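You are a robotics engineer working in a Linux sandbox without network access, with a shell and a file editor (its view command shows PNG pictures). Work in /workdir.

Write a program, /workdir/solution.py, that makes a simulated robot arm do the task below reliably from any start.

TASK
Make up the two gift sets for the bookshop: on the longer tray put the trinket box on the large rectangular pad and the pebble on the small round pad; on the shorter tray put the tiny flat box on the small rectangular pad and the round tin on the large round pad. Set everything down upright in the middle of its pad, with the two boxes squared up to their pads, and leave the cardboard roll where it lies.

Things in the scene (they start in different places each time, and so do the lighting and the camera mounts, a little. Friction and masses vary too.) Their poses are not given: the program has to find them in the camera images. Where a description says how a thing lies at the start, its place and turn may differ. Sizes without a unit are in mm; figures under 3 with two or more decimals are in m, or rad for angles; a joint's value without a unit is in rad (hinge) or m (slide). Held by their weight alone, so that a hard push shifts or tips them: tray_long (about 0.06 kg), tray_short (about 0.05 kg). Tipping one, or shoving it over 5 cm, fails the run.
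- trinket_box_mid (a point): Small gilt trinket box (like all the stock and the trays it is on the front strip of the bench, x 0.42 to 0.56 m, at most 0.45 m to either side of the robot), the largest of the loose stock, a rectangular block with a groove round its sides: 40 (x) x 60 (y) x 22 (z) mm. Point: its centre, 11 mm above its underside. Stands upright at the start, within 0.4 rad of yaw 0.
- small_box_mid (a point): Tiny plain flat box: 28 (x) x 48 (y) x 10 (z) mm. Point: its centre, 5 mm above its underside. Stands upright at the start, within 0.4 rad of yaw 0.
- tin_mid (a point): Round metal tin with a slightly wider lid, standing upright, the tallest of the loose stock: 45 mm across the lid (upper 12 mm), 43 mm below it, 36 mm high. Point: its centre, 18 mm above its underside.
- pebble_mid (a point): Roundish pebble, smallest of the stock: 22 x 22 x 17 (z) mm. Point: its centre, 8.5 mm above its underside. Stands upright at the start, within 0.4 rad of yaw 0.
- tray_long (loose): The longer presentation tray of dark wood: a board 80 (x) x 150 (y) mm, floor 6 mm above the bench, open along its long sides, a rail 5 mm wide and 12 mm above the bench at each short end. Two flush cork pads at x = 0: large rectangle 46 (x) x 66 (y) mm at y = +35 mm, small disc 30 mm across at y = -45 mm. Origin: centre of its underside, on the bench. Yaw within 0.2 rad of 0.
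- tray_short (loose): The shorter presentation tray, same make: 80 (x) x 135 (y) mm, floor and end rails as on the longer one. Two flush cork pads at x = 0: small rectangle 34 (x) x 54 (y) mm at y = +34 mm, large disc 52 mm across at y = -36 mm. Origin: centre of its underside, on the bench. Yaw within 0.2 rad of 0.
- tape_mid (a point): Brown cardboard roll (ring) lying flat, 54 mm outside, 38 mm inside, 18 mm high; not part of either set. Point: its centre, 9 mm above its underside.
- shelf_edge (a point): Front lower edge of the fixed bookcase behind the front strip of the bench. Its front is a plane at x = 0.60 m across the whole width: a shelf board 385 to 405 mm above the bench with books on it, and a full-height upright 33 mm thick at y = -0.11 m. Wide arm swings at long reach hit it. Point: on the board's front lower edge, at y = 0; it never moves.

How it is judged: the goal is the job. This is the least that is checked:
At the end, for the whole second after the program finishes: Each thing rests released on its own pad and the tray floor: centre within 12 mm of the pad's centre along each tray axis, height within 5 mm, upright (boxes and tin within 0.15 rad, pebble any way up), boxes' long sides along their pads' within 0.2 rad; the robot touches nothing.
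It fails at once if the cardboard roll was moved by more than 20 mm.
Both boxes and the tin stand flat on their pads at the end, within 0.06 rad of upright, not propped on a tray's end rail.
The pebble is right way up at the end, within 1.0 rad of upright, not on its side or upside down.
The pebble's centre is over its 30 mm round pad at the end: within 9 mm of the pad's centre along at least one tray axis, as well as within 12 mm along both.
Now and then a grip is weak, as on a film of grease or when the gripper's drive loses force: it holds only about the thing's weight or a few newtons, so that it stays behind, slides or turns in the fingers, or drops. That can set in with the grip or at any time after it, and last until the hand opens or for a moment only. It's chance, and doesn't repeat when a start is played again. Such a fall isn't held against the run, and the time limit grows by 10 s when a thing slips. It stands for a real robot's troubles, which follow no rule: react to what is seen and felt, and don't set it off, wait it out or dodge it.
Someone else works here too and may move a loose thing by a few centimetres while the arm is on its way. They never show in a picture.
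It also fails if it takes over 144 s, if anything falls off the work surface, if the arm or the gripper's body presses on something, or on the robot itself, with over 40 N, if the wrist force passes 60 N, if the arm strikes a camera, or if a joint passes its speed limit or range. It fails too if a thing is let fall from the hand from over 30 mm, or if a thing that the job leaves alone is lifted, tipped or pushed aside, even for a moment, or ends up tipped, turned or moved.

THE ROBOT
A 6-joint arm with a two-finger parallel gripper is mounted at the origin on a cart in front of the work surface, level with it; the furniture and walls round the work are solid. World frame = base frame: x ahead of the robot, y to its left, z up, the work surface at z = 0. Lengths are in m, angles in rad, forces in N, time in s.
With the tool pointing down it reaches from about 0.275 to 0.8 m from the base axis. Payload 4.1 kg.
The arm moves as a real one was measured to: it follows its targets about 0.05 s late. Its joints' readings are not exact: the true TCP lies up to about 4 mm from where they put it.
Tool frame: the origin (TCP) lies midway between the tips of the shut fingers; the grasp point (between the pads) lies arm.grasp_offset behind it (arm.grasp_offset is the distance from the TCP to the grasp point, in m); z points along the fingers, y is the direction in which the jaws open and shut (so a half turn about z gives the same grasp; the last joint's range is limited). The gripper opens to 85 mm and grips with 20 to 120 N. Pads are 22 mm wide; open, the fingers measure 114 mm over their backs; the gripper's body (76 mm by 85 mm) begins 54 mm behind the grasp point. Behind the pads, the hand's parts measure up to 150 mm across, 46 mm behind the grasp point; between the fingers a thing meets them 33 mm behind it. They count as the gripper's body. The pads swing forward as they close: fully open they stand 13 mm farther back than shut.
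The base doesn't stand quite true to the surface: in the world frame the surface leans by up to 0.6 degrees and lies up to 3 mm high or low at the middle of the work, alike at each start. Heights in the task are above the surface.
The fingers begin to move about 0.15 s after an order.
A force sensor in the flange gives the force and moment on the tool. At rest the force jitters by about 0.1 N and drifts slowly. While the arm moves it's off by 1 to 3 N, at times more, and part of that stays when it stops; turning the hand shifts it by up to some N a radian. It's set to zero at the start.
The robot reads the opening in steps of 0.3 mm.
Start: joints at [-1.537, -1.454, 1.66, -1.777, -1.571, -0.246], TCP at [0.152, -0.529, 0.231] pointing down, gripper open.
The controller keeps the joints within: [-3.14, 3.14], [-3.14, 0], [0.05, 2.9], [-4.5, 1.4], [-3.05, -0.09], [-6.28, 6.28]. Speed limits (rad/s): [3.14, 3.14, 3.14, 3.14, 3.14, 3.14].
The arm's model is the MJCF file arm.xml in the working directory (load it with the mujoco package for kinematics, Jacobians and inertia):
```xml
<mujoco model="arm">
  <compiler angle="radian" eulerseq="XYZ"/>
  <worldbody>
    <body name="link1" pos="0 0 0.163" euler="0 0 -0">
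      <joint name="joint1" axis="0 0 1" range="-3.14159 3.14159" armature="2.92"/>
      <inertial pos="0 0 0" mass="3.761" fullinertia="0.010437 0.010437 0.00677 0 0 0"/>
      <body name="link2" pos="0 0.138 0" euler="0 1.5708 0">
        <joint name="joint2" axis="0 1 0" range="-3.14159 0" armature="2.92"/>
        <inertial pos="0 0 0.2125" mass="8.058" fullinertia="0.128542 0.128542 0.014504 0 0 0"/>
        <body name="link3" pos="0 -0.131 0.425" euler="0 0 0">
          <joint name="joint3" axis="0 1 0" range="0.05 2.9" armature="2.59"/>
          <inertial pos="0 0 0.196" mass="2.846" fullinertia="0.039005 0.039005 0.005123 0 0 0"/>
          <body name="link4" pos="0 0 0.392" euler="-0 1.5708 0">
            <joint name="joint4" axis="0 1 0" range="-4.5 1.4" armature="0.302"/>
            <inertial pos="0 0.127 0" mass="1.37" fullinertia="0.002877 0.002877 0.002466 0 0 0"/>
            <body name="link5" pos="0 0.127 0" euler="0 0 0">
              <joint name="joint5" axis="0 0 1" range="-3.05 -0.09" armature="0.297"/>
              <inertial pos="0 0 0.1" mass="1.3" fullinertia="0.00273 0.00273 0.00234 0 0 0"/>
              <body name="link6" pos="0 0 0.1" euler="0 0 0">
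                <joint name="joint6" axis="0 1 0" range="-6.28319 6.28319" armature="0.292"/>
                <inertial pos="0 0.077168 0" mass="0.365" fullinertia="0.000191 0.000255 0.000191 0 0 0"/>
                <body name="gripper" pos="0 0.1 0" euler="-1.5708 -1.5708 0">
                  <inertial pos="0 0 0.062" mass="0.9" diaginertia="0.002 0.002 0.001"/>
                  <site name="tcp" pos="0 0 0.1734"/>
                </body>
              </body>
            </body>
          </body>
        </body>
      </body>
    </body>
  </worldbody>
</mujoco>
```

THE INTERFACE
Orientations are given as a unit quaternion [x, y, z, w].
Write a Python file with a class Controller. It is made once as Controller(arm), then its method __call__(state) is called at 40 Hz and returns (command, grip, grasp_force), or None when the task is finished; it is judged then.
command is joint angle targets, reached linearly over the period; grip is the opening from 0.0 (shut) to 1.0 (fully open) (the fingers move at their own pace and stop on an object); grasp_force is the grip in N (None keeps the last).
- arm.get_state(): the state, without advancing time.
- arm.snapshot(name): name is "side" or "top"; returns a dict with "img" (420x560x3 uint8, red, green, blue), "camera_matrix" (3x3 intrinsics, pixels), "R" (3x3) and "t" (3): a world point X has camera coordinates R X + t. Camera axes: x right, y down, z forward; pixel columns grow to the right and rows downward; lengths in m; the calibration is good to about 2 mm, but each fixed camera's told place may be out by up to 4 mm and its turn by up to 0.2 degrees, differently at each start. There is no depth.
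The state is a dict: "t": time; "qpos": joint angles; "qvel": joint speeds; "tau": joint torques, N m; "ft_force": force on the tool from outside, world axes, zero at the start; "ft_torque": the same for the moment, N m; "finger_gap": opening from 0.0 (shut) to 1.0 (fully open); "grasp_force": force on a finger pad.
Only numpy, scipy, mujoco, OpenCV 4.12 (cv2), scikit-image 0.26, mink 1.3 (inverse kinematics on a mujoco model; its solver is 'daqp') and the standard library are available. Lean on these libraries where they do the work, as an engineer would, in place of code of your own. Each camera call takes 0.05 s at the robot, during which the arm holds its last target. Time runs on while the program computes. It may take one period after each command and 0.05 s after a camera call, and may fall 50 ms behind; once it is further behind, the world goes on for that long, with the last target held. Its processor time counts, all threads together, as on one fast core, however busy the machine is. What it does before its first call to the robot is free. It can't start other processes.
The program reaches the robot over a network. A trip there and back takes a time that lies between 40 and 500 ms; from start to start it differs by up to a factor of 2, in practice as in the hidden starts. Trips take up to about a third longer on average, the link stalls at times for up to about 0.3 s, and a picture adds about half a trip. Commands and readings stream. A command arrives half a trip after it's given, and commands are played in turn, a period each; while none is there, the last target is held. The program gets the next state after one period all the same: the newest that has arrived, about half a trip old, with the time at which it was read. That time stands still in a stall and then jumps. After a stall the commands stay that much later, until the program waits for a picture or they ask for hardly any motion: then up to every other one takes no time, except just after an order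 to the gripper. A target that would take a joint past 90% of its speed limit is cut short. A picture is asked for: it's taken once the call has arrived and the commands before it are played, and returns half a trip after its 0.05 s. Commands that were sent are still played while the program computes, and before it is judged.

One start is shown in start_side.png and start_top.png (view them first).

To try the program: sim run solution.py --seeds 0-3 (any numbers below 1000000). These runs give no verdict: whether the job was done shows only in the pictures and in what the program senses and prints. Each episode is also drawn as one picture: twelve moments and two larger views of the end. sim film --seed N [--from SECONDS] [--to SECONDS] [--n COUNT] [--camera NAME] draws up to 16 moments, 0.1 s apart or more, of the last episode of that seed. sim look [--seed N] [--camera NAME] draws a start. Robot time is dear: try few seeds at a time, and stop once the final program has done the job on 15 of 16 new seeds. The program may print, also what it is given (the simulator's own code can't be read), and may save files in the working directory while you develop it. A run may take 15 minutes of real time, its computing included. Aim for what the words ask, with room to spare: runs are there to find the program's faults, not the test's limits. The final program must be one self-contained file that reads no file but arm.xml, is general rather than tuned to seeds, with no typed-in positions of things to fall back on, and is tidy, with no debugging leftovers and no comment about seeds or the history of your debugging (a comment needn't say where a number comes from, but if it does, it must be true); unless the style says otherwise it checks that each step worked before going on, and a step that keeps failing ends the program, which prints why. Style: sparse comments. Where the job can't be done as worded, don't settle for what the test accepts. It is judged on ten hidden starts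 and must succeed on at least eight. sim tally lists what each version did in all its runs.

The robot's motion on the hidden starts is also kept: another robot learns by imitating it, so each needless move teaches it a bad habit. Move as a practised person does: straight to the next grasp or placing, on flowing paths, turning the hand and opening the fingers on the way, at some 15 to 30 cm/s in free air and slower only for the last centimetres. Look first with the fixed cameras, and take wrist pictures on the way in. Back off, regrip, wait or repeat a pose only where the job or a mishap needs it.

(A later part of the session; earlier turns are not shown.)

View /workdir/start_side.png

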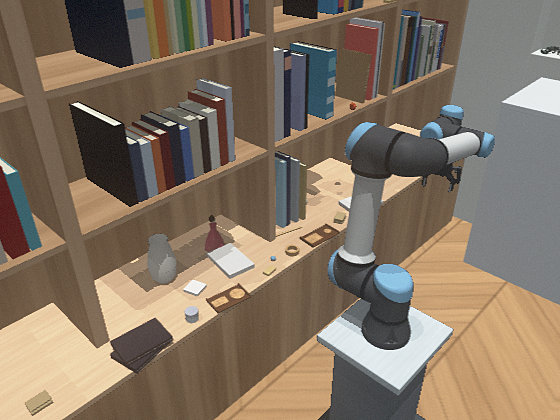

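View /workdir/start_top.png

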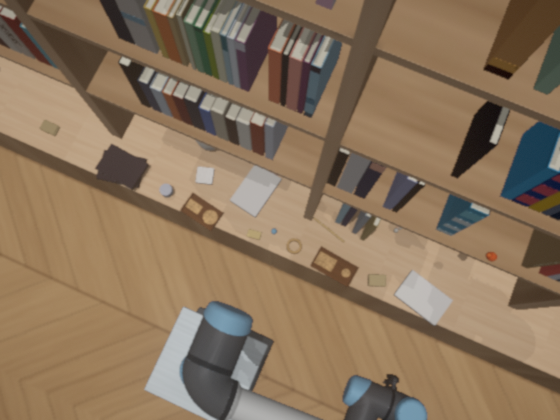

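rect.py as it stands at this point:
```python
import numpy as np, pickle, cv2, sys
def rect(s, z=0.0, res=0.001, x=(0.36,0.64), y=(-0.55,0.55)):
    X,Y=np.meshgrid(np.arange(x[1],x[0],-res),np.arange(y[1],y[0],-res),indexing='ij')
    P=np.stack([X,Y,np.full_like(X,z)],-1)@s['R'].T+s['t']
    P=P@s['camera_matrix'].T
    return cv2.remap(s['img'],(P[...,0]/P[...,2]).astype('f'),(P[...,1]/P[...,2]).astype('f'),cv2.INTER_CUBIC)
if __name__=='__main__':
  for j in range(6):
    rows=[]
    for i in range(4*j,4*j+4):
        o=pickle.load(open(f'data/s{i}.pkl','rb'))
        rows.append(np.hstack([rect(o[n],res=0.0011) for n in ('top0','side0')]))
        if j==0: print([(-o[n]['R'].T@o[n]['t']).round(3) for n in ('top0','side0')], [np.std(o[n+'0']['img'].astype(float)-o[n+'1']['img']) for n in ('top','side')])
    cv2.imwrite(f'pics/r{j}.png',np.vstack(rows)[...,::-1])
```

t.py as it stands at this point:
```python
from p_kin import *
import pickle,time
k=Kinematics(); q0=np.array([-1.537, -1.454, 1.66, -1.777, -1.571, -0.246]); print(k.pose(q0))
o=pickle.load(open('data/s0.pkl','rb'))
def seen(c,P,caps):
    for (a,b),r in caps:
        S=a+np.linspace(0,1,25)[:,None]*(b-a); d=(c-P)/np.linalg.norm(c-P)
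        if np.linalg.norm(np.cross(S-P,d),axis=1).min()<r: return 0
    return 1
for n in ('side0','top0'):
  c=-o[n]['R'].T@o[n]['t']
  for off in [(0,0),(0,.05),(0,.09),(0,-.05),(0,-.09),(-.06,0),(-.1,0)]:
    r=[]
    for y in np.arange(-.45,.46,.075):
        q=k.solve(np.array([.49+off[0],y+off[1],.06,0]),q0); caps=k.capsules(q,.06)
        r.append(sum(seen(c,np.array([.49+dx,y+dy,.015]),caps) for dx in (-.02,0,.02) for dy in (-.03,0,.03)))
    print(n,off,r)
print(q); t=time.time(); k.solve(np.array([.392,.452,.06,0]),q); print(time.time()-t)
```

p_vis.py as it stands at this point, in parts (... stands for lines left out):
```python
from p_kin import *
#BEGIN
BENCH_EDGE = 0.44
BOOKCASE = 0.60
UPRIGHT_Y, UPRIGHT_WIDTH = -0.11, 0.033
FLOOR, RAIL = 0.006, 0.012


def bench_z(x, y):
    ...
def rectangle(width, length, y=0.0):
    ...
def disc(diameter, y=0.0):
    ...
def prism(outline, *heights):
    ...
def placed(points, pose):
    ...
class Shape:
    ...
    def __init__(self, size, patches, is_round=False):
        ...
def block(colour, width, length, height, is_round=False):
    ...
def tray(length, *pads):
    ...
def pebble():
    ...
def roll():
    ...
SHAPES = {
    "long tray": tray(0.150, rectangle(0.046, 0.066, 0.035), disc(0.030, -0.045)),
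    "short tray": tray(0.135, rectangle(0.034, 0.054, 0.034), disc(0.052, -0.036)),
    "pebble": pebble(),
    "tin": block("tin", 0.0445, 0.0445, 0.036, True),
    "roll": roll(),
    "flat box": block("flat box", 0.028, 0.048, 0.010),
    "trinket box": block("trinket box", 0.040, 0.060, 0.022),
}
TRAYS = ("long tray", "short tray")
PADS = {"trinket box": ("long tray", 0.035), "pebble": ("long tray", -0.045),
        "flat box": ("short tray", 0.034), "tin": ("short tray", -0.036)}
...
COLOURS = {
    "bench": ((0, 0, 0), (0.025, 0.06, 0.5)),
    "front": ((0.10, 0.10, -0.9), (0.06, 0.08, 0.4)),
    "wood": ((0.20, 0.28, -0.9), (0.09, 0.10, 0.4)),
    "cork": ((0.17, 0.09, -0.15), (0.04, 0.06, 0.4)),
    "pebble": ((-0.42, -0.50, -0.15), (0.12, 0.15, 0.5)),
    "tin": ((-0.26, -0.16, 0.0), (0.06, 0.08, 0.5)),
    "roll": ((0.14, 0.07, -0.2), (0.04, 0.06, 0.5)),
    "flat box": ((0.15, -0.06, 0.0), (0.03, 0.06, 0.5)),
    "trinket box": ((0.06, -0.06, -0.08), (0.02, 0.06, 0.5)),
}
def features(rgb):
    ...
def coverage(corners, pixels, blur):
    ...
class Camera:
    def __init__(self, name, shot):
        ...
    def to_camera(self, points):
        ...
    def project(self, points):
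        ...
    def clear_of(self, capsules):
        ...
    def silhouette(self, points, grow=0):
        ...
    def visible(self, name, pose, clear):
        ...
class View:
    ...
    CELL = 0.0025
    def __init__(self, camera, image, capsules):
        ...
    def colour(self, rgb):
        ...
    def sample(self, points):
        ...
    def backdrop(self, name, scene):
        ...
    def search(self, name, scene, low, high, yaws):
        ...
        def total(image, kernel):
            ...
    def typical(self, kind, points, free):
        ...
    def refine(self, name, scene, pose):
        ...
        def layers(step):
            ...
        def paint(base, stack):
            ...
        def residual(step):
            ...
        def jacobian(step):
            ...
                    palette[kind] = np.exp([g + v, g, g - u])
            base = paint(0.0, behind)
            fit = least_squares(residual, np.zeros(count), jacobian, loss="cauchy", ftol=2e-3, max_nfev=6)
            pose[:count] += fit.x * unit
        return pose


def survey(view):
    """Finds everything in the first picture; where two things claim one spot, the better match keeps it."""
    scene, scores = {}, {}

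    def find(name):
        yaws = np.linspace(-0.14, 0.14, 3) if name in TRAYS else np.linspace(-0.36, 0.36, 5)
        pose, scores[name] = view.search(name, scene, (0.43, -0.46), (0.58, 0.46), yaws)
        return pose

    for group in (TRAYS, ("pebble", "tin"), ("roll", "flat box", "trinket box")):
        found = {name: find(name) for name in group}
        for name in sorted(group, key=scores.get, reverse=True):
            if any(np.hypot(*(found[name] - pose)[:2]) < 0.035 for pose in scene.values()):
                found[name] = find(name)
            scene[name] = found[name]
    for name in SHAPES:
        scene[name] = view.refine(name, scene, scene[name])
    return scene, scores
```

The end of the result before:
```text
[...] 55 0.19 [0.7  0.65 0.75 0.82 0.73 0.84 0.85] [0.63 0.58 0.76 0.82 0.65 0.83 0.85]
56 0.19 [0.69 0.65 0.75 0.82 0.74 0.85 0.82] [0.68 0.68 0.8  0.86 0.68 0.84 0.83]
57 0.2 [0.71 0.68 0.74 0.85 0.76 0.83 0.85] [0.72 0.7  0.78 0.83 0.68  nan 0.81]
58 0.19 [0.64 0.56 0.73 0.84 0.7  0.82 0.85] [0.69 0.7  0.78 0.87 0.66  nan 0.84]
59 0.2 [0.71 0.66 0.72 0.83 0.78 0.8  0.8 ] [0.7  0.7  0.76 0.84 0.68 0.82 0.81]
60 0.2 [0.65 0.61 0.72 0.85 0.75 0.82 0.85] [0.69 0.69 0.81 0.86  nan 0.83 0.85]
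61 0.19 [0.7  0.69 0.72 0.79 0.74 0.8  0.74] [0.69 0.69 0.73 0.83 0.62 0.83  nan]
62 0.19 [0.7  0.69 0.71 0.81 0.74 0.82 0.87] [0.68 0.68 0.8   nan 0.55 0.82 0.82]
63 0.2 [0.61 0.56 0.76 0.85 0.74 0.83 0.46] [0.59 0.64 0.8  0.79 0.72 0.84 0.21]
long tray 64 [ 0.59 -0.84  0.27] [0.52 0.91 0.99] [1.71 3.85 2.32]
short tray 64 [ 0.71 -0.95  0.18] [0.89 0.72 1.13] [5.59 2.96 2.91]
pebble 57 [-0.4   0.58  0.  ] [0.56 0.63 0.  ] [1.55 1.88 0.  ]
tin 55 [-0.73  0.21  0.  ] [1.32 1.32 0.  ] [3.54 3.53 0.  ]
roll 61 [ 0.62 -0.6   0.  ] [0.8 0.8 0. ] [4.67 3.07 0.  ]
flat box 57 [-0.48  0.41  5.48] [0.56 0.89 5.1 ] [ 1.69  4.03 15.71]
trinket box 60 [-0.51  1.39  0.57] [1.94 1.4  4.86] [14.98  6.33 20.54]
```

```bash
cd /workdir; cat > z.py <<'E'
from p_vis import *
import pickle,sys
out=pickle.load(open('out.pkl','rb'))
def crop(o,cam,n,p,S=9):
    c=Camera(cam,o); ctr=c.project(np.r_[p[:2],SHAPES[n].height/2][None])[0]; x0,y0=np.int32(ctr)-14
    im=cv2.resize(o['img'][y0:y0+28,x0:x0+28],None,fx=S,fy=S,interpolation=cv2.INTER_CUBIC)
    for k,P in SHAPES[n].patches:
        cv2.polylines(im,[np.int32(((cv2.convexHull(c.project(placed(P,p)))-[x0,y0]+.5)*S-.5)*8)],True,(255,0,0),1,cv2.LINE_AA,3)
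    return im
if __name__=='__main__':
  def worst(n): 
    return sorted([i for i in out if n in out[i][1]],key=lambda i:-abs(out[i][0][n][2]-out[i][1][n][2]))[:8]
  rows=[]
  for n in ('flat box','trinket box','tin'):
    w=worst(n); print(n,w,[(round(out[i][0][n][2],2),round(out[i][1][n][2],2)) for i in w])
    for j,cam in enumerate(('top','side')):
        rows.append(np.hstack([crop(pickle.load(open(f'data/s{i}.pkl','rb'))[cam+'0'],cam,n,out[i][j][n]) for i in w]))
  cv2.imwrite('pics/t0.png',np.vstack(rows)[...,::-1])
  print(out[63])
  from rect import rect
  cv2.imwrite('pics/t1.png',rect(pickle.load(open(f'data/s63.pkl','rb'))['top0'])[...,::-1])
E
python z.py
```

View /workdir/pics/t0.png

View /workdir/pics/t1.png

```text
flat box [4, 18, 63, 9, 16, 29, 13, 49] [(np.float64(0.21), np.float64(0.36)), (np.float64(0.05), np.float64(0.2)), (np.float64(0.15), np.float64(0.3)), (np.float64(-0.07), np.float64(0.06)), (np.float64(0.11), np.float64(0.24)), (np.float64(0.11), np.float64(0.22)), (np.float64(-0.13), np.float64(-0.01)), (np.float64(-0.36), np.float64(-0.25))]
trinket box [63, 1, 55, 39, 2, 52, 57, 53] [(np.float64(-0.02), np.float64(-0.22)), (np.float64(-0.14), np.float64(-0.05)), (np.float64(-0.37), np.float64(-0.46)), (np.float64(-0.26), np.float64(-0.35)), (np.float64(0.07), np.float64(0.15)), (np.float64(-0.35), np.float64(-0.42)), (np.float64(0.26), np.float64(0.33)), (np.float64(0.15), np.float64(0.22))]
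tin [0, 2, 3, 4, 5, 6, 7, 8] [(np.float64(0.0), np.float64(0.0)), (np.float64(0.0), np.float64(0.0)), (np.float64(0.0), np.float64(0.0)), (np.float64(0.0), np.float64(0.0)), (np.float64(0.0), np.float64(0.0)), (np.float64(0.0), np.float64(0.0)), (np.float64(0.0), np.float64(0.0)), (np.float64(0.0), np.float64(0.0))]
({'long tray': array([ 4.71976765e-01, -2.70906997e-01, -4.19660670e-04,  0.00000000e+00]), 'short tray': array([ 0.4783752 ,  0.26441457, -0.10703533,  0.        ]), 'pebble': array([ 0.51752862, -0.05791445,  0.        ,  0.        ]), 'tin': array([0.47793505, 0.12178538, 0.        , 0.        ]), 'roll': array([0.48855353, 0.39976394, 0.        , 0.        ]), 'flat box': array([ 0.47401679, -0.12797688,  0.15110288,  0.        ]), 'trinket box': array([ 0.49427085,  0.23012702, -0.01773881,  0.        ])}, {'long tray': array([ 0.46849124, -0.26577078, -0.02361718,  0.        ]), 'short tray': array([ 0.479032  ,  0.26853551, -0.07791459,  0.        ]), 'pebble': array([ 0.5147072, -0.051781 ,  0.       ,  0.       ]), 'tin': array([0.47590855, 0.12468218, 0.        , 0.        ]), 'roll': array([0.4880194 , 0.40526147, 0.        , 0.        ]), 'flat box': array([ 0.4701034 , -0.1177649 ,  0.29806292,  0.        ]), 'trinket box': array([ 0.47442504,  0.23101498, -0.22310003,  0.        ])})
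```

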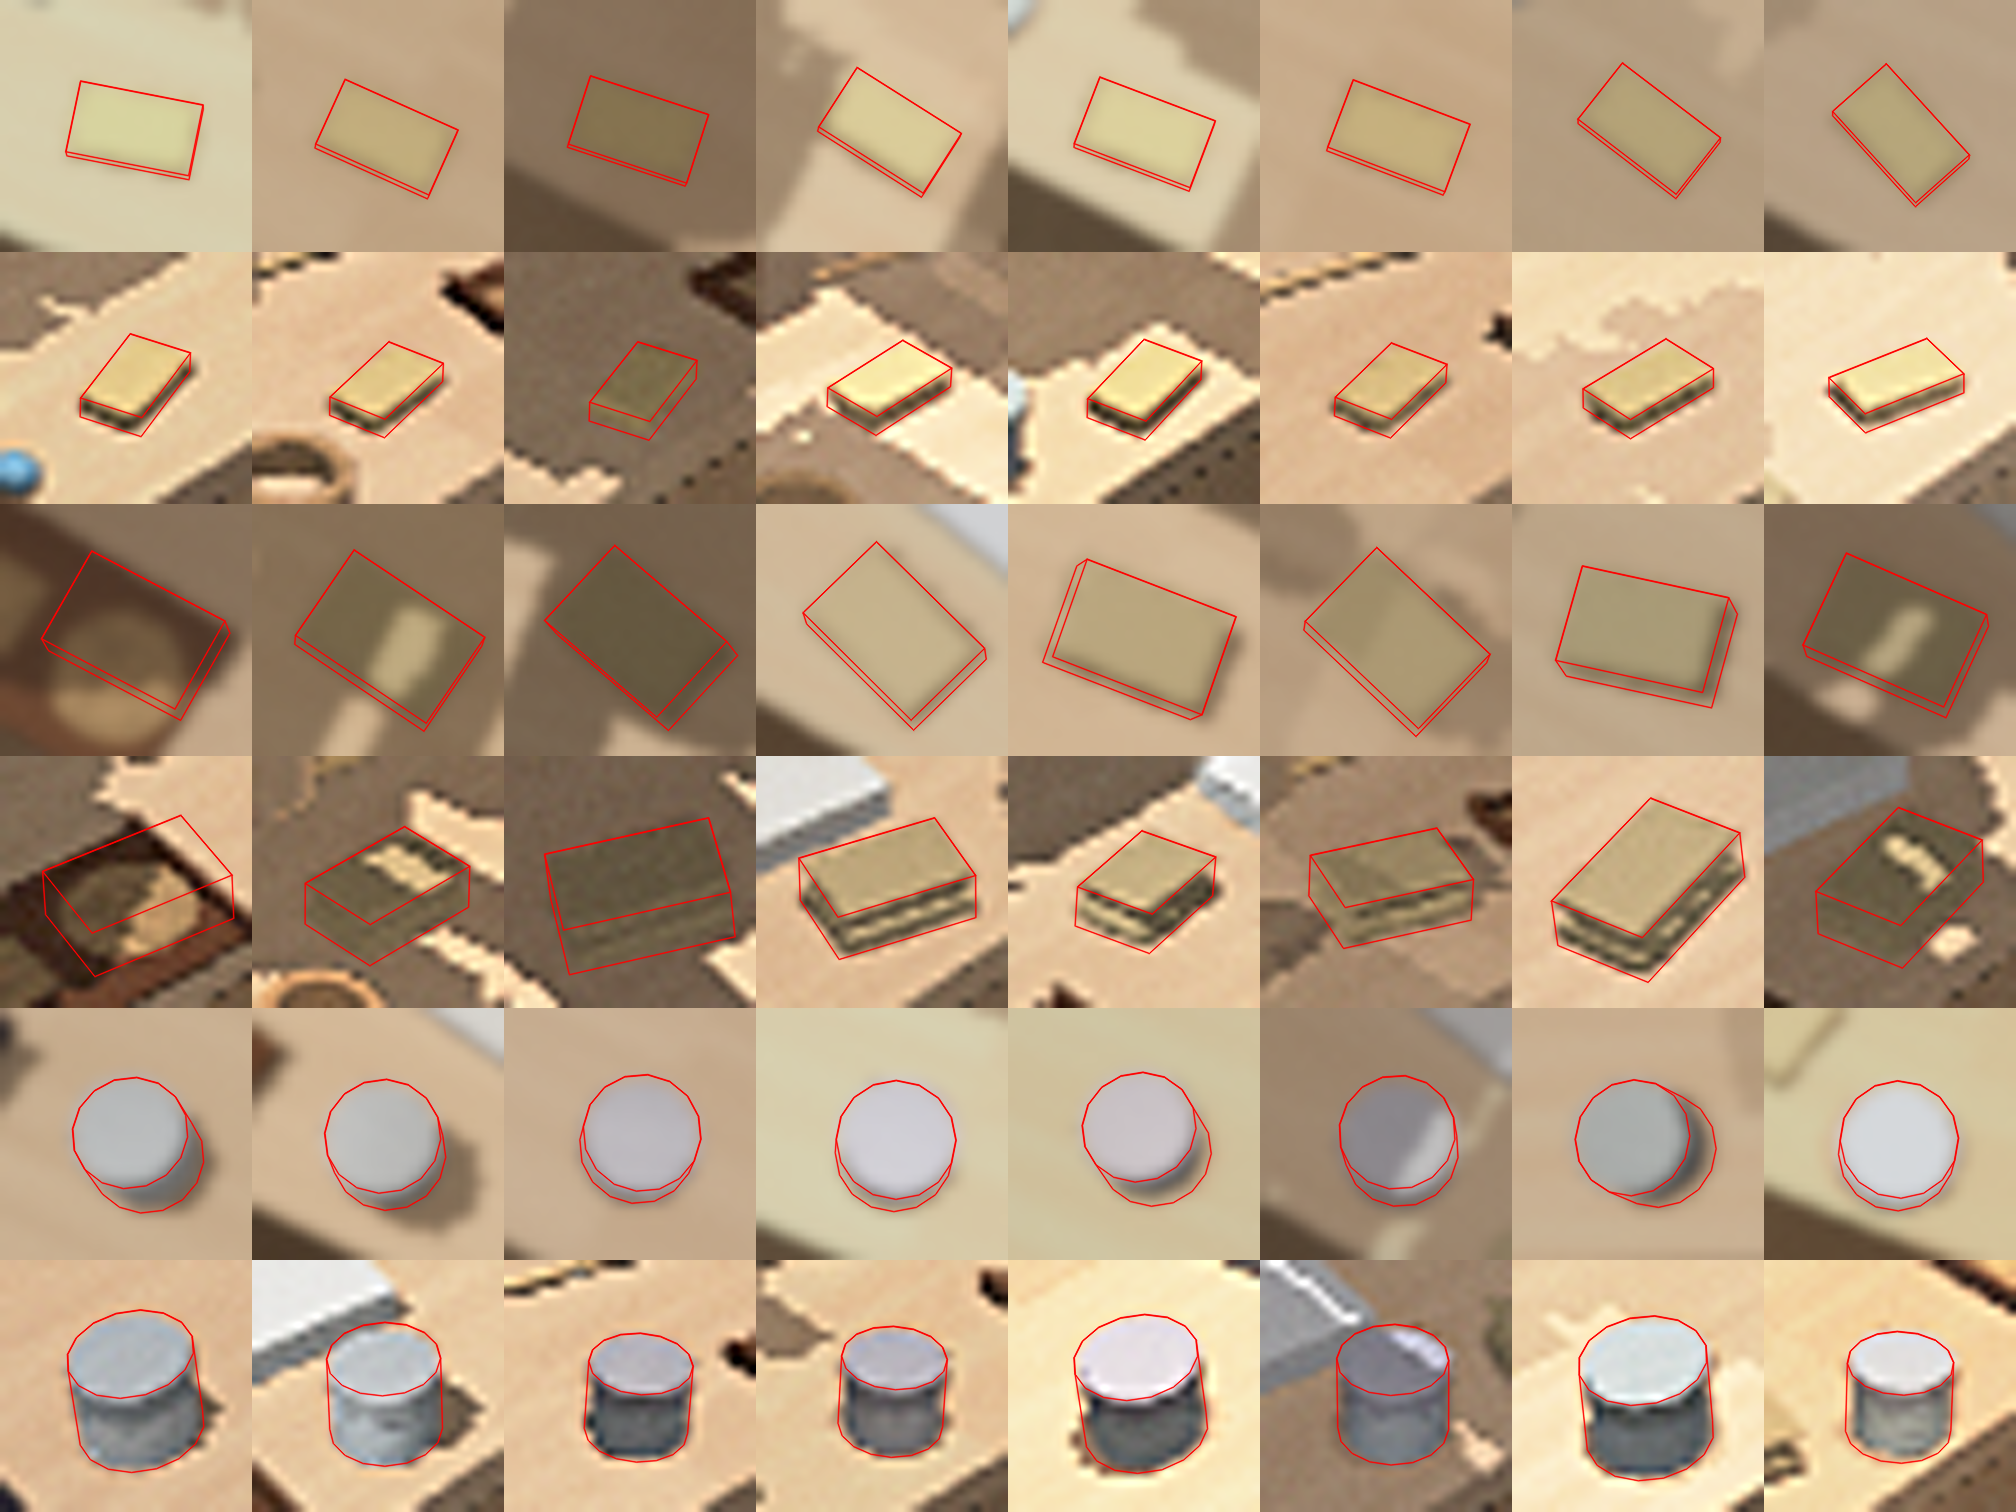

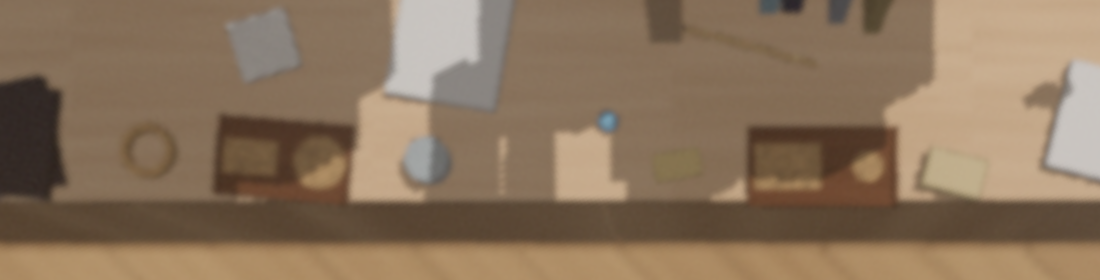

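```bash
cd /workdir; cat > t.py <<'E'
from p_vis import *
import pickle
np.set_printoptions(precision=3,suppress=True,linewidth=200)
k=Kinematics(); q0=np.array([-1.537, -1.454, 1.66, -1.777, -1.571, -0.246]); caps=k.capsules(q0,.085)
out=pickle.load(open('out.pkl','rb')); out[63][0]['trinket box']=np.array([.468,-.405,-.15,0])
C={}
for i in range(64):
  o=pickle.load(open(f'data/s{i}.pkl','rb'))
  for j,cam in enumerate(('top','side')):
    v=View(Camera(cam,o[cam+'0']),o[cam+'0']['img'],caps)
    for n in ('flat box','trinket box','tin','pebble'):
        if n not in out[i][j]: continue
        p=out[i][j][n]; S=SHAPES[n]
        m=v.camera.silhouette(placed(prism(S.outline*.6,S.height*(.6 if n=='pebble' else 1)),p)); m2=v.camera.silhouette(placed(S.hull,p),4)&~v.camera.silhouette(placed(S.hull,p),2)
        c=np.median(v.colour(v.rgb[m]),0); b=np.median(v.colour(v.rgb[m2]),0)
        C.setdefault((n,cam),[]).append(np.r_[c,c-b])
        if i==63: print(n,cam,c,b,v.tint,v.bench)
for k_,c in C.items(): print(k_,'\n',np.percentile(c,[0,5,50,95,100],axis=0))
P=np.array([[out[i][0][n] for n in SHAPES] for i in range(64)])
print(P.min(0),P.max(0))
for n in SHAPES: print(n,[(i,out[i][0][n][:3]) for i in range(64) if out[i][0][n][0]>.515 and abs(out[i][0][n][1]+.11)<.06])
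E
python t.py
```

```text
flat box top [ 0.138 -0.03  -0.071] [ 0.001  0.01  -0.098] [-0.063  0.     0.   ] [0.222 0.177 4.815]
trinket box top [ 0.016 -0.079  0.344] [ 0.004 -0.016  0.291] [-0.063  0.     0.   ] [0.222 0.177 4.815]
tin top [-0.201 -0.189  0.276] [-0.004 -0.007  0.127] [-0.063  0.     0.   ] [0.222 0.177 4.815]
pebble top [-0.301 -0.358  0.028] [-0.005  0.    -0.078] [-0.063  0.     0.   ] [0.222 0.177 4.815]
flat box side [ 0.149 -0.052 -0.07 ] [-0.004  0.002 -0.099] [-0.004  0.     0.   ] [0.229 0.184 4.748]
trinket box side [ 0.143  0.071 -0.429] [ 0.01   0.01  -0.117] [-0.004  0.     0.   ] [0.229 0.184 4.748]
tin side [-0.231 -0.233  0.389] [-0.003 -0.012  0.149] [-0.004  0.     0.   ] [0.229 0.184 4.748]
pebble side [-0.357 -0.483  0.263] [-0.    -0.009 -0.081] [-0.004  0.     0.   ] [0.229 0.184 4.748]
('flat box', 'top') 
 [[ 0.08  -0.09  -0.26   0.093 -0.059 -0.045]
 [ 0.094 -0.063 -0.143  0.098 -0.049  0.013]
 [ 0.111 -0.038  0.052  0.113 -0.037  0.035]
 [ 0.141 -0.019  0.31   0.144 -0.024  0.05 ]
 [ 0.148 -0.008  0.447  0.148 -0.021  0.138]]
('trinket box', 'top') 
 [[ 0.016 -0.079 -0.294  0.012 -0.063 -0.129]
 [ 0.024 -0.058 -0.142  0.028 -0.058 -0.105]
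 [ 0.052 -0.041 -0.021  0.054 -0.039 -0.042]
 [ 0.073  0.006  0.195  0.077  0.013  0.038]
 [ 0.086  0.024  0.344  0.093  0.033  0.151]]
('tin', 'top') 
 [[-0.274 -0.189 -0.156 -0.272 -0.206 -0.229]
 [-0.238 -0.186 -0.112 -0.234 -0.182 -0.065]
 [-0.203 -0.15   0.07  -0.201 -0.149  0.045]
 [-0.171 -0.068  0.315 -0.166 -0.063  0.155]
 [-0.157 -0.034  0.361 -0.148 -0.035  0.434]]
('pebble', 'top') 
 [[-0.34  -0.409 -0.351 -0.343 -0.42  -0.209]
 [-0.332 -0.395 -0.217 -0.333 -0.403 -0.175]
 [-0.293 -0.343 -0.112 -0.288 -0.336 -0.129]
 [-0.265 -0.27   0.106 -0.259 -0.26  -0.1  ]
 [-0.239 -0.209  0.246 -0.242 -0.217  0.106]]
('flat box', 'side') 
 [[ 0.098 -0.124 -0.312  0.104 -0.091 -0.352]
 [ 0.114 -0.07  -0.207  0.12  -0.05  -0.029]
 [ 0.139 -0.042  0.057  0.142 -0.036  0.024]
 [ 0.149 -0.022  0.459  0.152 -0.014  0.078]
 [ 0.153 -0.016  0.618  0.159 -0.005  0.3  ]]
('trinket box', 'side') 
 [[ 0.05  -0.062 -0.429  0.061 -0.062 -0.325]
 [ 0.063 -0.06  -0.227  0.067 -0.058 -0.152]
 [ 0.075 -0.039 -0.076  0.078 -0.041 -0.117]
 [ 0.106  0.017  0.228  0.113  0.031  0.069]
 [ 0.143  0.071  0.391  0.133  0.061  0.403]]
('tin', 'side') 
 [[-0.285 -0.233 -0.196 -0.284 -0.229 -0.333]
 [-0.275 -0.22  -0.116 -0.271 -0.22  -0.12 ]
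 [-0.233 -0.184  0.026 -0.234 -0.181  0.001]
 [-0.194 -0.105  0.395 -0.19  -0.098  0.246]
 [-0.177 -0.038  0.46  -0.176 -0.038  0.586]]
('pebble', 'side') 
 [[-0.395 -0.559 -0.295 -0.395 -0.561 -0.294]
 [-0.386 -0.543 -0.25  -0.386 -0.545 -0.283]
 [-0.355 -0.439 -0.131 -0.357 -0.43  -0.177]
 [-0.313 -0.368  0.18  -0.312 -0.357  0.005]
 [-0.285 -0.322  0.328 -0.279 -0.314  0.344]]
[[ 0.47  -0.294 -0.21   0.   ]
 [ 0.471 -0.287 -0.214  0.   ]
 [ 0.468 -0.451  0.     0.   ]
 [ 0.467 -0.441  0.     0.   ]
 [ 0.468 -0.416  0.     0.   ]
 [ 0.47  -0.442 -0.491  0.   ]
 [ 0.465 -0.415 -0.408  0.   ]] [[0.509 0.274 0.212 0.   ]
 [0.512 0.276 0.212 0.   ]
 [0.549 0.448 0.    0.   ]
 [0.551 0.432 0.    0.   ]
 [0.58  0.431 0.    0.   ]
 [0.545 0.441 0.51  0.   ]
 [0.547 0.425 0.389 0.   ]]
long tray []
short tray []
pebble [(5, array([ 0.527, -0.117,  0.   ])), (28, array([ 0.518, -0.145,  0.   ])), (47, array([ 0.523, -0.108,  0.   ])), (51, array([ 0.536, -0.076,  0.   ])), (63, array([ 0.518, -0.058,  0.   ]))]
tin [(19, array([ 0.531, -0.08 ,  0.   ])), (27, array([ 0.535, -0.163,  0.   ])), (32, array([ 0.52 , -0.076,  0.   ])), (44, array([ 0.546, -0.13 ,  0.   ])), (48, array([ 0.538, -0.125,  0.   ]))]
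roll [(14, array([ 0.542, -0.117,  0.   ]))]
flat box [(9, array([ 0.539, -0.101, -0.07 ])), (10, array([ 0.522, -0.131, -0.286])), (23, array([ 0.543, -0.129, -0.076]))]
trinket box [(1, array([ 0.516, -0.083, -0.145])), (7, array([ 0.523, -0.095, -0.115])), (12, array([ 0.545, -0.062, -0.215])), (50, array([ 0.524, -0.119, -0.164])), (52, array([ 0.516, -0.107, -0.347]))]
```

```bash
cd /workdir; python - <<'E'
s=open('p_vis.py').read()
s=s.replace('''def survey(view):''','''def edge_offsets(view, points, across):
    """How far from each point, along a direction, the picture steps from dark to light."""
    steps = np.arange(-0.02, 0.0201, 0.0005)
    rgb, clear = view.sample(points[:, None] + steps[:, None] * np.array(across))
    slope = gaussian_filter1d(rgb.sum(-1), 3, axis=1, order=1)
    slope = np.maximum(slope - 0.5 * slope.max(1, keepdims=True), 0) + 1e-9
    return np.where(clear.all(1), slope @ steps / slope.sum(1), np.nan)


def line_fit(ys, offsets, scale):
    ok = np.isfinite(offsets)
    return least_squares(lambda c: c[0] + c[1] * ys[ok] - offsets[ok], [np.nanmedian(offsets), 0],
                         loss="cauchy", f_scale=scale).x


def align_to_furniture(view):
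    """Takes out the mount's error, from the bench's front edge and the bookcase's upright."""
    ys = np.arange(-0.46, 0.46, 0.005)
    dx, skew = line_fit(ys, edge_offsets(view, np.c_[0 * ys + BENCH_EDGE, ys, 0 * ys], (1, 0, 0)), 0.0005)
    view.camera.shift[:, 0] += dx, skew
    zs = np.linspace(0.03, 0.2, 30)
    corner = np.c_[0 * zs + BOOKCASE, 0 * zs + UPRIGHT_Y + UPRIGHT_WIDTH / 2, zs]
    dy = np.nanmedian(edge_offsets(view, corner, (0, 1, 0)))
    view.camera.shift[0, 1] += dy + skew * (BOOKCASE - 0.49)


def survey(view):''')
open('p_vis.py','w').write(s)
E
cat > t.py <<'E'
from p_vis import *
import pickle
np.set_printoptions(precision=1,suppress=True,linewidth=200)
k=Kinematics(); q0=np.array([-1.537, -1.454, 1.66, -1.777, -1.571, -0.246]); caps=k.capsules(q0,.085)
S=[];ims=[]
for i in range(64):
    o=pickle.load(open(f'data/s{i}.pkl','rb'))
    v=View(Camera('top',o['top0']),o['top0']['img'],caps); align_to_furniture(v)
    ys=np.linspace(-.12,-.1,8); foot=np.median(edge_offsets(v,np.c_[0*ys+.6,ys,0*ys],(-1,0,0)))
    zs=np.linspace(.01,.3,30); e=edge_offsets(v,np.c_[0*zs+.6,0*zs-.0935,zs],(0,1,0)); e2=edge_offsets(v,np.c_[0*zs+.6,0*zs-.1265,zs],(0,-1,0))
    if i<6: print(e*1000,'\n',e2*1000)
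    # an independent check: a corner of fixed clutter
    xs=np.linspace(.47,.54,10); c=np.median(edge_offsets(v,np.c_[xs,0*xs+.497,0*xs+.02],(0,-1,0)))
    S.append(np.r_[v.camera.shift.ravel(),foot,c]*1000)
    X,Y=np.meshgrid(np.arange(.72,.56,-.001),np.arange(-.05,-.17,-.001),indexing='ij')
    if i<32: ims.append(v.sample(np.stack([X,Y,0*X],-1))[0].astype('u1'))
S=np.array(S); print(S.mean(0),S.std(0),S.min(0),S.max(0))
cv2.imwrite('pics/t0.png',np.vstack([np.hstack(ims[j*16:j*16+16]) for j in range(2)])[...,::-1])
E
python t.py
```

View /workdir/pics/t0.png

```text
[-0.2 -0.7 -0.4 -0.2 -0.1 -0.2 -0.7 -0.5 -0.2 -0.1 -0.2 -0.7 -0.5 -0.3 -0.   0.3 -0.1  0.2 -0.7 -0.6  0.1 -0.2 -0.3 -0.2  0.2  0.4  0.3 -0.2 -0.   0.6] 
 [-1.5 -1.1 -0.7  0.3  0.4  0.5 -0.2 -0.6 -0.4 -0.3 -0.2  0.2  0.5  1.3  1.5  1.6  1.5  1.3  0.5  0.9  1.2  1.2  1.5  2.3  1.5  2.   2.5  2.1  2.6  2.9]
[-0.1  0.1  0.6  0.3 -0.3 -0.7 -0.7 -0.5 -0.2  0.  -0.1 -0.1 -0.3 -0.2 -0.1 -0.1 -0.  -0.2 -0.   0.3  0.4  0.1 -0.2 -0.3 -0.  -0.2 -0.3 -0.4 -0.3  0.2] 
 [-1.  -1.4 -1.1 -0.8  0.2  1.   0.5  0.7  0.8  1.2  1.4  1.7  1.9  2.   1.7  1.6  2.   2.2  2.5  2.9  3.   3.   3.4  3.6  3.7  3.8  3.8  3.9  4.2  4.4]
[ 0.5  0.7  0.2 -0.2 -0.7 -0.6 -0.2  0.4  0.4  0.1 -0.2 -0.2  0.   0.  -0.1 -0.2 -0.2 -0.   0.1  0.1 -0.1 -0.5 -0.   0.2  0.3 -0.1 -0.3 -0.1 -0.  -0. ] 
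 [-1.5 -1.7 -1.1 -0.8  0.5  0.8  0.1  0.2  0.4  0.8  1.   1.4  1.7  1.9  2.3  2.6  2.8  3.2  3.5  3.4  3.4  3.4  3.9  3.8  3.7  3.8  4.2  4.4  4.7  4.9]
[ 0.  -0.1  0.   0.2  0.3  0.1 -0.3 -0.1  0.2  0.3  0.1 -0.3 -0.1  0.2  0.3  0.1 -0.1  0.2  0.7  1.1  1.4  1.   0.8  1.1  1.3  1.2  0.8  1.1  1.3  1.2] 
 [-1.3 -0.9 -0.5  0.5  0.9  1.1  0.6 -0.1 -0.1 -0.1  0.  -0.1  0.2  0.3  0.4  0.7  0.8  0.9  1.   1.4  1.9  2.1  2.2  2.3  2.5  2.7  2.7  2.8  3.   3. ]
[-0.4 -0.4 -0.2 -0.3 -0.6 -1.  -1.  -0.9 -0.5 -0.2 -0.1 -0.1 -0.3 -0.7 -0.6 -0.4 -0.3 -0.2 -0.3 -0.8 -0.8 -0.5 -0.2 -0.3 -0.7 -1.1 -0.9 -0.5 -0.2  0.1] 
 [-1.6 -1.4 -0.8 -0.   1.1  2.   1.4  1.   0.6  0.3  0.1  0.5  0.8  1.   1.4  1.7  1.7  1.6  1.4  1.7  1.9  2.2  2.6  2.9  3.2  3.5  3.8  3.9  3.6  3.7]
[-0.2  0.  -0.2 -0.4 -0.9 -0.9 -0.8 -0.3 -0.1 -0.  -0.5 -0.8 -0.6 -0.2  0.2  0.3  0.  -0.2 -0.2  0.2  0.5  0.4 -0.1 -0.1  0.  -0.2 -0.9 -0.9 -0.4  0.6] 
 [-2.5 -2.7 -2.7 -2.1 -0.8 -0.2 -0.2 -0.3 -0.4 -0.4 -0.1  0.1  0.1 -0.2 -0.4 -0.1  0.1  0.4  0.8  1.   1.3  1.6  1.8  2.   2.5  2.9  3.7  3.6  3.2  3.3]
[ 5.4 -0.1 -0.   0.   1.7  8.5] [3.5 3.6 1.7 0.  2.1 2. ] [-1.3 -6.2 -3.6  0.   0.1  4.6] [11.6  9.   3.7  0.  14.3 17. ]
```

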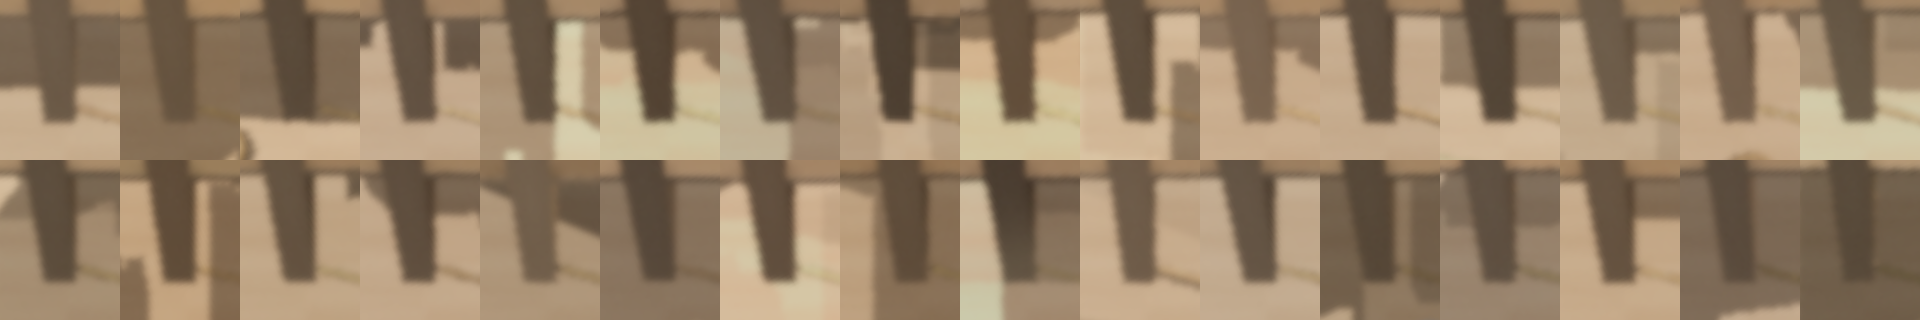

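```bash
cd /workdir; sed -i 's/^BENCH_EDGE = 0.44$/BENCH_EDGE = 0.445/' p_vis.py; cat > touch.py <<'E'
import sys; sys.path.insert(0,'/workdir')
from p_vis import *
import pickle,time
class Controller:
    def __init__(s,arm):
        s.arm=arm; s.k=Kinematics(); s.q=arm.get_state()['qpos']; s.p=s.k.pose(s.q); s.g=s.run(); s.grip=0; s.log=[]
    def __call__(s,st):
        s.st=st; s.log.append(np.r_[st['t'],s.p,s.k.pose(st['qpos']),st['ft_force'],st['finger_gap'],st['grasp_force'],s.grip])
        try: next(s.g)
        except StopIteration:
            np.save(f'/workdir/data/touch{time.time():.3f}.npy',np.array(s.log)); return None
        s.q=s.k.solve(s.p,s.q); return s.q,s.grip,30
    def go(s,b,v=.25):
        a=s.p.copy(); b=np.array(b); n=int(max(.5,1.6*np.linalg.norm((b-a)[:3])/v)/DT)
        for i in range(1,n+1):
            u=i/n; s.p=a+(b-a)*u*u*(3-2*u); yield
    def run(s):
        sh=s.arm.snapshot('top'); v=View(Camera('top',sh),sh['img'],s.k.capsules(s.q,.085)); align_to_furniture(v); sc,_=survey(v)
        def free(x,y):
            return min(np.hypot(*np.maximum(np.abs((np.array([x,y])-p[:2])@rot(p[2]))-[SHAPES[n].width/2,SHAPES[n].length/2],0)) for n,p in sc.items())
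        for xr,yr in [((.465,.5),(-.45,-.33)),((.545,.55),(-.3,-.2)),((.465,.47),(-.1,.05)),((.53,.54),(-.03,.02)),((.465,.54),(.33,.45))]:
            c=max(((free(x,y),x,y) for x in np.arange(*xr,.005) for y in np.arange(*yr,.005)))
            if c[0]<.026: continue
            x,y=c[1:]
            yield from s.go([x,y,.06,np.pi/2*0]); yield from s.go([x,y,.012,0])
            for _ in range(10): yield
            f0=s.st['ft_force'][2]
            while s.st['ft_force'][2]-f0<2.5 and s.p[2]>-.012: s.p[2]-=.008*DT; yield
            z=s.k.pose(s.st['qpos'])[2]
            for _ in range(10): yield
            print('touch',round(x,3),round(y,3),round(z*1000,2),round(s.p[2]*1000,2),round(s.k.pose(s.st['qpos'])[2]*1000,2),(s.st['ft_force'][2]-f0).round(1))
            yield from s.go([x,y,.06,0])
E
sim run touch.py --seeds 0-4
```

```text
seed 0: ran (20.22 s, 0.19 s of it while the program computed)
  peaks (forces smoothed over 0.04 s; joint_speed as a share of its limit): {'wrist_N': 38.45, 'joint_speed': 0.19}
  printed:
    touch 0.465 -0.45 5.27 4.2 5.11 15.9
    touch 0.465 0.025 4.29 3.2 4.11 33.0
    touch 0.54 0.015 4.27 3.2 4.1 23.6
    touch 0.465 0.38 4.38 3.2 4.24 21.0
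seed 1: ran (22.52 s, 0.17 s of it while the program computed)
  peaks (forces smoothed over 0.04 s; joint_speed as a share of its limit): {'wrist_N': 40.62, 'joint_speed': 0.17}
  printed:
    touch 0.495 -0.37 5.0 3.8 4.81 20.0
    touch 0.55 -0.205 4.5 3.2 4.34 24.4
    touch 0.465 -0.07 4.41 3.2 4.18 34.9
    touch 0.54 0.015 4.24 3.0 4.06 27.1
    touch 0.54 0.38 4.31 3.0 4.16 19.1
seed 2: ran (20.48 s, 0.2 s of it while the program computed)
  peaks (forces smoothed over 0.04 s; joint_speed as a share of its limit): {'wrist_N': 50.7, 'joint_speed': 0.17}; upsets: ['trinket_box was moved 19 mm at 2.1 s']
  printed:
    touch 0.465 -0.45 5.27 3.8 5.04 22.1
    touch 0.55 -0.3 4.72 3.2 4.52 25.0
    touch 0.465 0.03 4.29 2.8 4.01 44.2
    touch 0.465 0.445 4.49 3.0 4.29 23.4
seed 3: ran (23.22 s, 0.18 s of it while the program computed)
  peaks (forces smoothed over 0.04 s; joint_speed as a share of its limit): {'wrist_N': 52.64, 'joint_speed': 0.19}; upsets: ['trinket_box was moved 25 mm at 17.9 s']
  printed:
    touch 0.495 -0.45 5.21 3.6 4.98 23.4
    touch 0.55 -0.205 4.5 2.8 4.26 32.2
    touch 0.465 -0.05 4.4 2.8 4.06 47.1
    touch 0.54 -0.03 4.26 2.6 3.99 37.5
    touch 0.54 0.355 4.28 2.6 4.06 26.1
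seed 4: ran (23.84 s, 0.19 s of it while the program computed)
  peaks (forces smoothed over 0.04 s; joint_speed as a share of its limit): {'wrist_N': 58.72, 'joint_speed': 0.19}
  printed:
    touch 0.465 -0.45 5.22 3.4 4.96 28.7
    touch 0.55 -0.3 4.75 3.0 4.47 29.1
    touch 0.465 -0.04 4.35 2.6 3.99 53.8
    touch 0.54 -0.03 4.33 2.6 3.99 38.1
    touch 0.465 0.445 4.53 2.8 4.25 26.8
seed 0 drawn, picture: /workdir/pics/film_71_0.png
seed 1 drawn, picture: /workdir/pics/film_71_1.png
seed 2 drawn, picture: /workdir/pics/film_71_2.png
seed 3 drawn, picture: /workdir/pics/film_71_3.png
seed 4 drawn, picture: /workdir/pics/film_71_4.png
5 run
```

```bash
cd /workdir; cat > t.py <<'E'
import numpy as np,glob,pickle
np.set_printoptions(precision=3,suppress=True,linewidth=200)
out=pickle.load(open('out.pkl','rb'))
L=[np.load(f) for f in sorted(glob.glob('data/touch*.npy'))]
for l in L:
    print(l[-1,0])
    for s,T,E in ((2,2.1,20.48),(3,17.9,23.22)):
        if abs(l[-1,0]+1.15-E)<.2:
            print(s,out[s][0]['trinket box']); 
            for r in l[np.abs(l[:,0]-T)<.3][::2]: print(r[0],r[5:8],np.linalg.norm(r[5:8]-np.r_[out[s][0]['trinket box'][:2],.011]))
l=L[0]; print(l[:50][:,[0,12,13]].T)
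print(l[::8][:40,[0,3,7,9,10,11]])
E
python t.py
```

View /workdir/pics/film_71_3.png

```text
18.8333
19.0417
21.1083
21.7583
22.3667
[[0.    0.358 0.383 0.408 0.433 0.458 0.483 0.508 0.533 0.558 0.583 0.608 0.633 0.658 0.683 0.708 0.733 0.758 0.783 0.808 0.833 0.858 0.883 0.908 0.933 0.958 0.983 1.008 1.033 1.058 1.083 1.108
  1.133 1.158 1.183 1.208 1.233 1.258 1.283 1.308 1.333 1.358 1.383 1.408 1.433 1.458 1.483 1.508 1.533 1.558]
 [1.001 1.001 1.001 1.001 1.001 1.001 1.001 1.001 1.001 1.001 0.995 0.96  0.921 0.882 0.844 0.805 0.763 0.721 0.676 0.634 0.589 0.544 0.499 0.454 0.409 0.361 0.316 0.267 0.222 0.174 0.129 0.084
  0.039 0.006 0.    0.    0.    0.    0.    0.    0.    0.    0.    0.    0.    0.    0.    0.    0.    0.   ]
 [0.    0.    0.    0.    0.    0.    0.    0.    0.    0.    0.    0.    0.    0.    0.    0.    0.    0.    0.    0.    0.    0.    0.    0.    0.    0.    0.    0.    0.    0.    0.    0.
  0.    0.    0.    0.    0.    0.    0.    0.    0.    0.    0.    0.    0.    0.    0.    0.    0.    0.   ]]
[[ 0.     0.231  0.231  0.     0.     0.   ]
 [ 0.533  0.228  0.231 -0.628  0.242 -0.085]
 [ 0.733  0.218  0.225 -0.803 -0.059 -0.146]
 [ 0.933  0.203  0.213 -0.597 -0.228 -0.734]
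 [ 1.133  0.184  0.197  0.104  0.497 -0.176]
 [ 1.333  0.163  0.178 -0.807  0.14  -0.153]
 [ 1.533  0.142  0.156 -0.507  0.38  -0.261]
 [ 1.733  0.12   0.134  1.072  0.379 -0.174]
 [ 1.933  0.1    0.113  1.369  0.035  0.316]
 [ 2.133  0.082  0.093  0.785  0.047  0.095]
 [ 2.333  0.069  0.077  1.438  0.634 -0.36 ]
 [ 2.533  0.061  0.066  0.092 -0.311  0.159]
 [ 2.733  0.057  0.06   1.38  -0.118 -0.811]
 [ 2.933  0.032  0.051  1.566  0.051  0.752]
 [ 3.133  0.012  0.023  0.974 -0.434 -0.65 ]
 [ 3.333  0.012  0.012  1.114 -0.195 -0.099]
 [ 3.533  0.011  0.012  1.002  0.005  0.232]
 [ 3.733  0.009  0.01   1.135 -0.183 -0.306]
 [ 3.933  0.008  0.009  0.856 -0.216 -0.41 ]
 [ 4.133  0.006  0.007  1.324 -0.709  0.28 ]
 [ 4.333  0.005  0.006  1.092 -0.211 -0.109]
 [ 4.533  0.004  0.005 -5.465  7.911 17.089]
 [ 4.733  0.01   0.005 -4.851  7.021 15.712]
 [ 4.933  0.04   0.018  1.612  0.384 -0.925]
 [ 5.133  0.06   0.05   0.467 -0.657 -0.215]
 [ 5.333  0.06   0.06   1.093 -0.639 -0.535]
 [ 5.533  0.06   0.06   1.345 -1.07  -0.154]
 [ 5.733  0.06   0.06   1.685 -1.101  0.969]
 [ 5.933  0.06   0.06   1.908 -0.318  0.266]
 [ 6.133  0.06   0.06   0.623 -1.007 -0.058]
 [ 6.333  0.06   0.06   0.805 -1.128  0.397]
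 [ 6.533  0.06   0.06   0.409 -1.305  0.097]
 [ 6.733  0.06   0.06   1.063 -1.09   0.19 ]
 [ 6.933  0.06   0.06   1.223 -0.376  0.507]
 [ 7.133  0.06   0.06   0.75  -0.219  0.525]
 [ 7.333  0.06   0.06   1.357 -0.559 -0.277]
 [ 7.533  0.06   0.06   1.434  0.112 -0.197]
 [ 7.733  0.06   0.06   1.021  0.41   0.019]
 [ 7.933  0.06   0.06   1.271  0.572  0.045]
 [ 8.133  0.06   0.06   1.156 -0.329 -0.356]]
```

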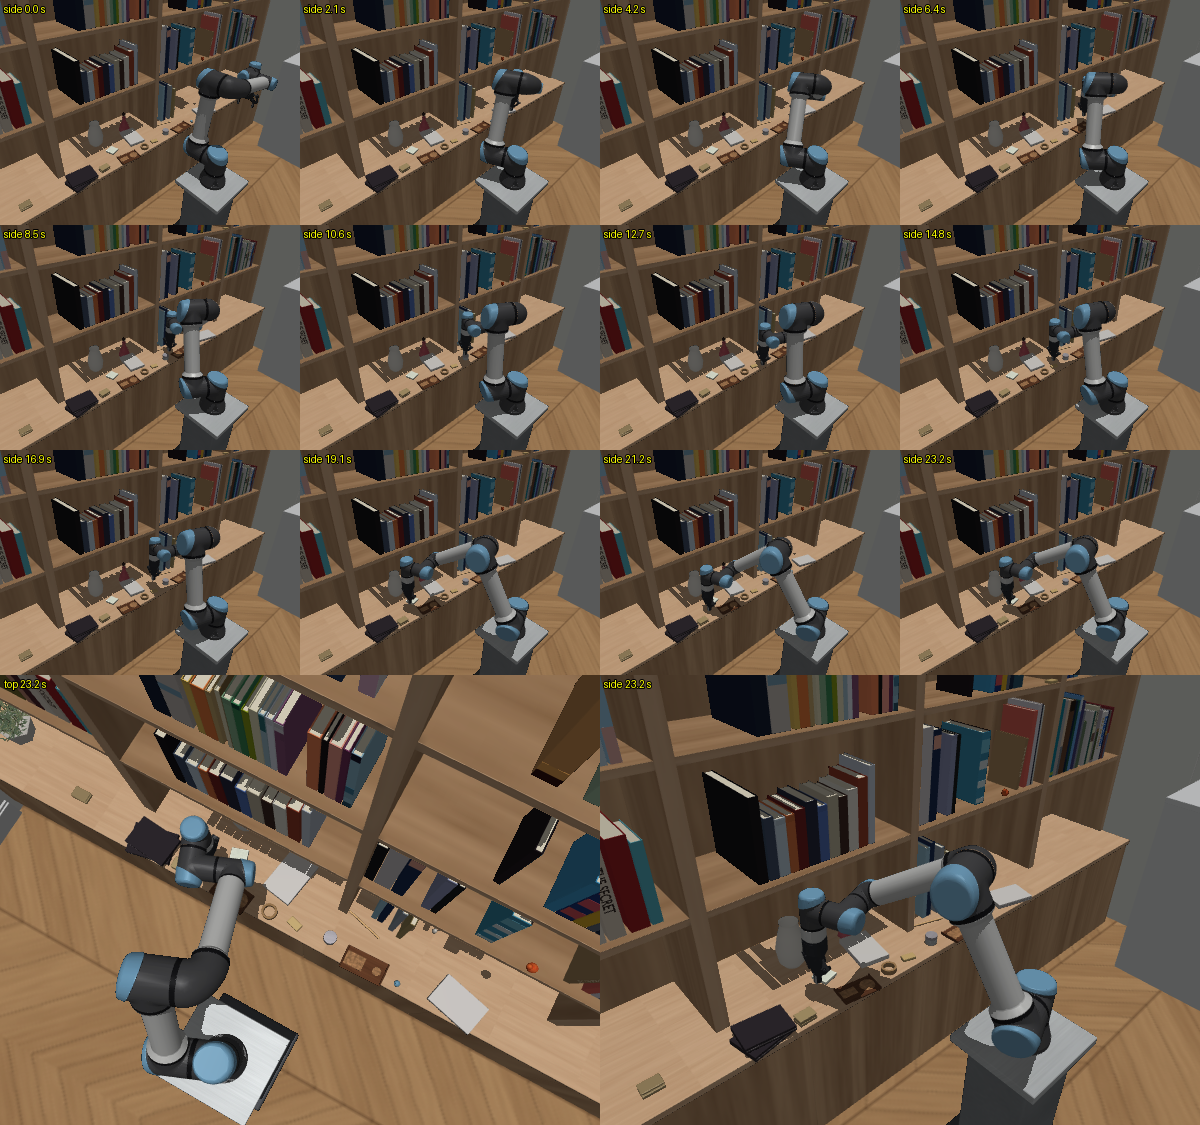

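```bash
cd /workdir; cat > t.py <<'E'
import numpy as np,glob,pickle
np.set_printoptions(precision=3,suppress=True,linewidth=200)
out=pickle.load(open('out.pkl','rb'))
L=sorted([np.load(f) for f in sorted(glob.glob('data/touch*.npy'))],key=lambda l:l[-1,0])
for s,T,l in ((2,2.1,L[1]),(3,17.9,L[3])):
            print(s,out[s][0]['trinket box']); 
            for r in l[np.abs(l[:,0]-T)<.2][::2]: print(r[0],r[5:8],np.linalg.norm(r[5:8]-np.r_[out[s][0]['trinket box'][:2],.011]))
E
python t.py
```

```text
2 [ 0.54  -0.414  0.072  0.   ]
1.9167 [ 0.344 -0.48   0.126] 0.23639568952402637
1.9667 [ 0.354 -0.478  0.121] 0.22499728541900152
2.0167 [ 0.364 -0.475  0.115] 0.21381732489693622
2.0667 [ 0.373 -0.473  0.11 ] 0.20287029099139323
2.1167 [ 0.382 -0.471  0.105] 0.19221161121708102
2.1667 [ 0.391 -0.468  0.1  ] 0.18189882458087922
2.2167 [ 0.4   -0.466  0.096] 0.17195515505055758
2.2667 [ 0.408 -0.464  0.091] 0.16243755003942575
3 [0.49  0.42  0.001 0.   ]
17.7083 [0.54  0.082 0.06 ] 0.3448828480490183
17.7583 [0.54  0.093 0.06 ] 0.33415939719949034
17.8083 [0.54  0.104 0.06 ] 0.3232225182249474
17.8583 [0.54  0.116 0.06 ] 0.3121064707104581
17.9083 [0.54  0.127 0.06 ] 0.3008596469471862
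17.9583 [0.54  0.139 0.06 ] 0.28953186971981043
18.0083 [0.54  0.151 0.06 ] 0.27815318768272346
18.0583 [0.54  0.163 0.06 ] 0.2667613560367052
```

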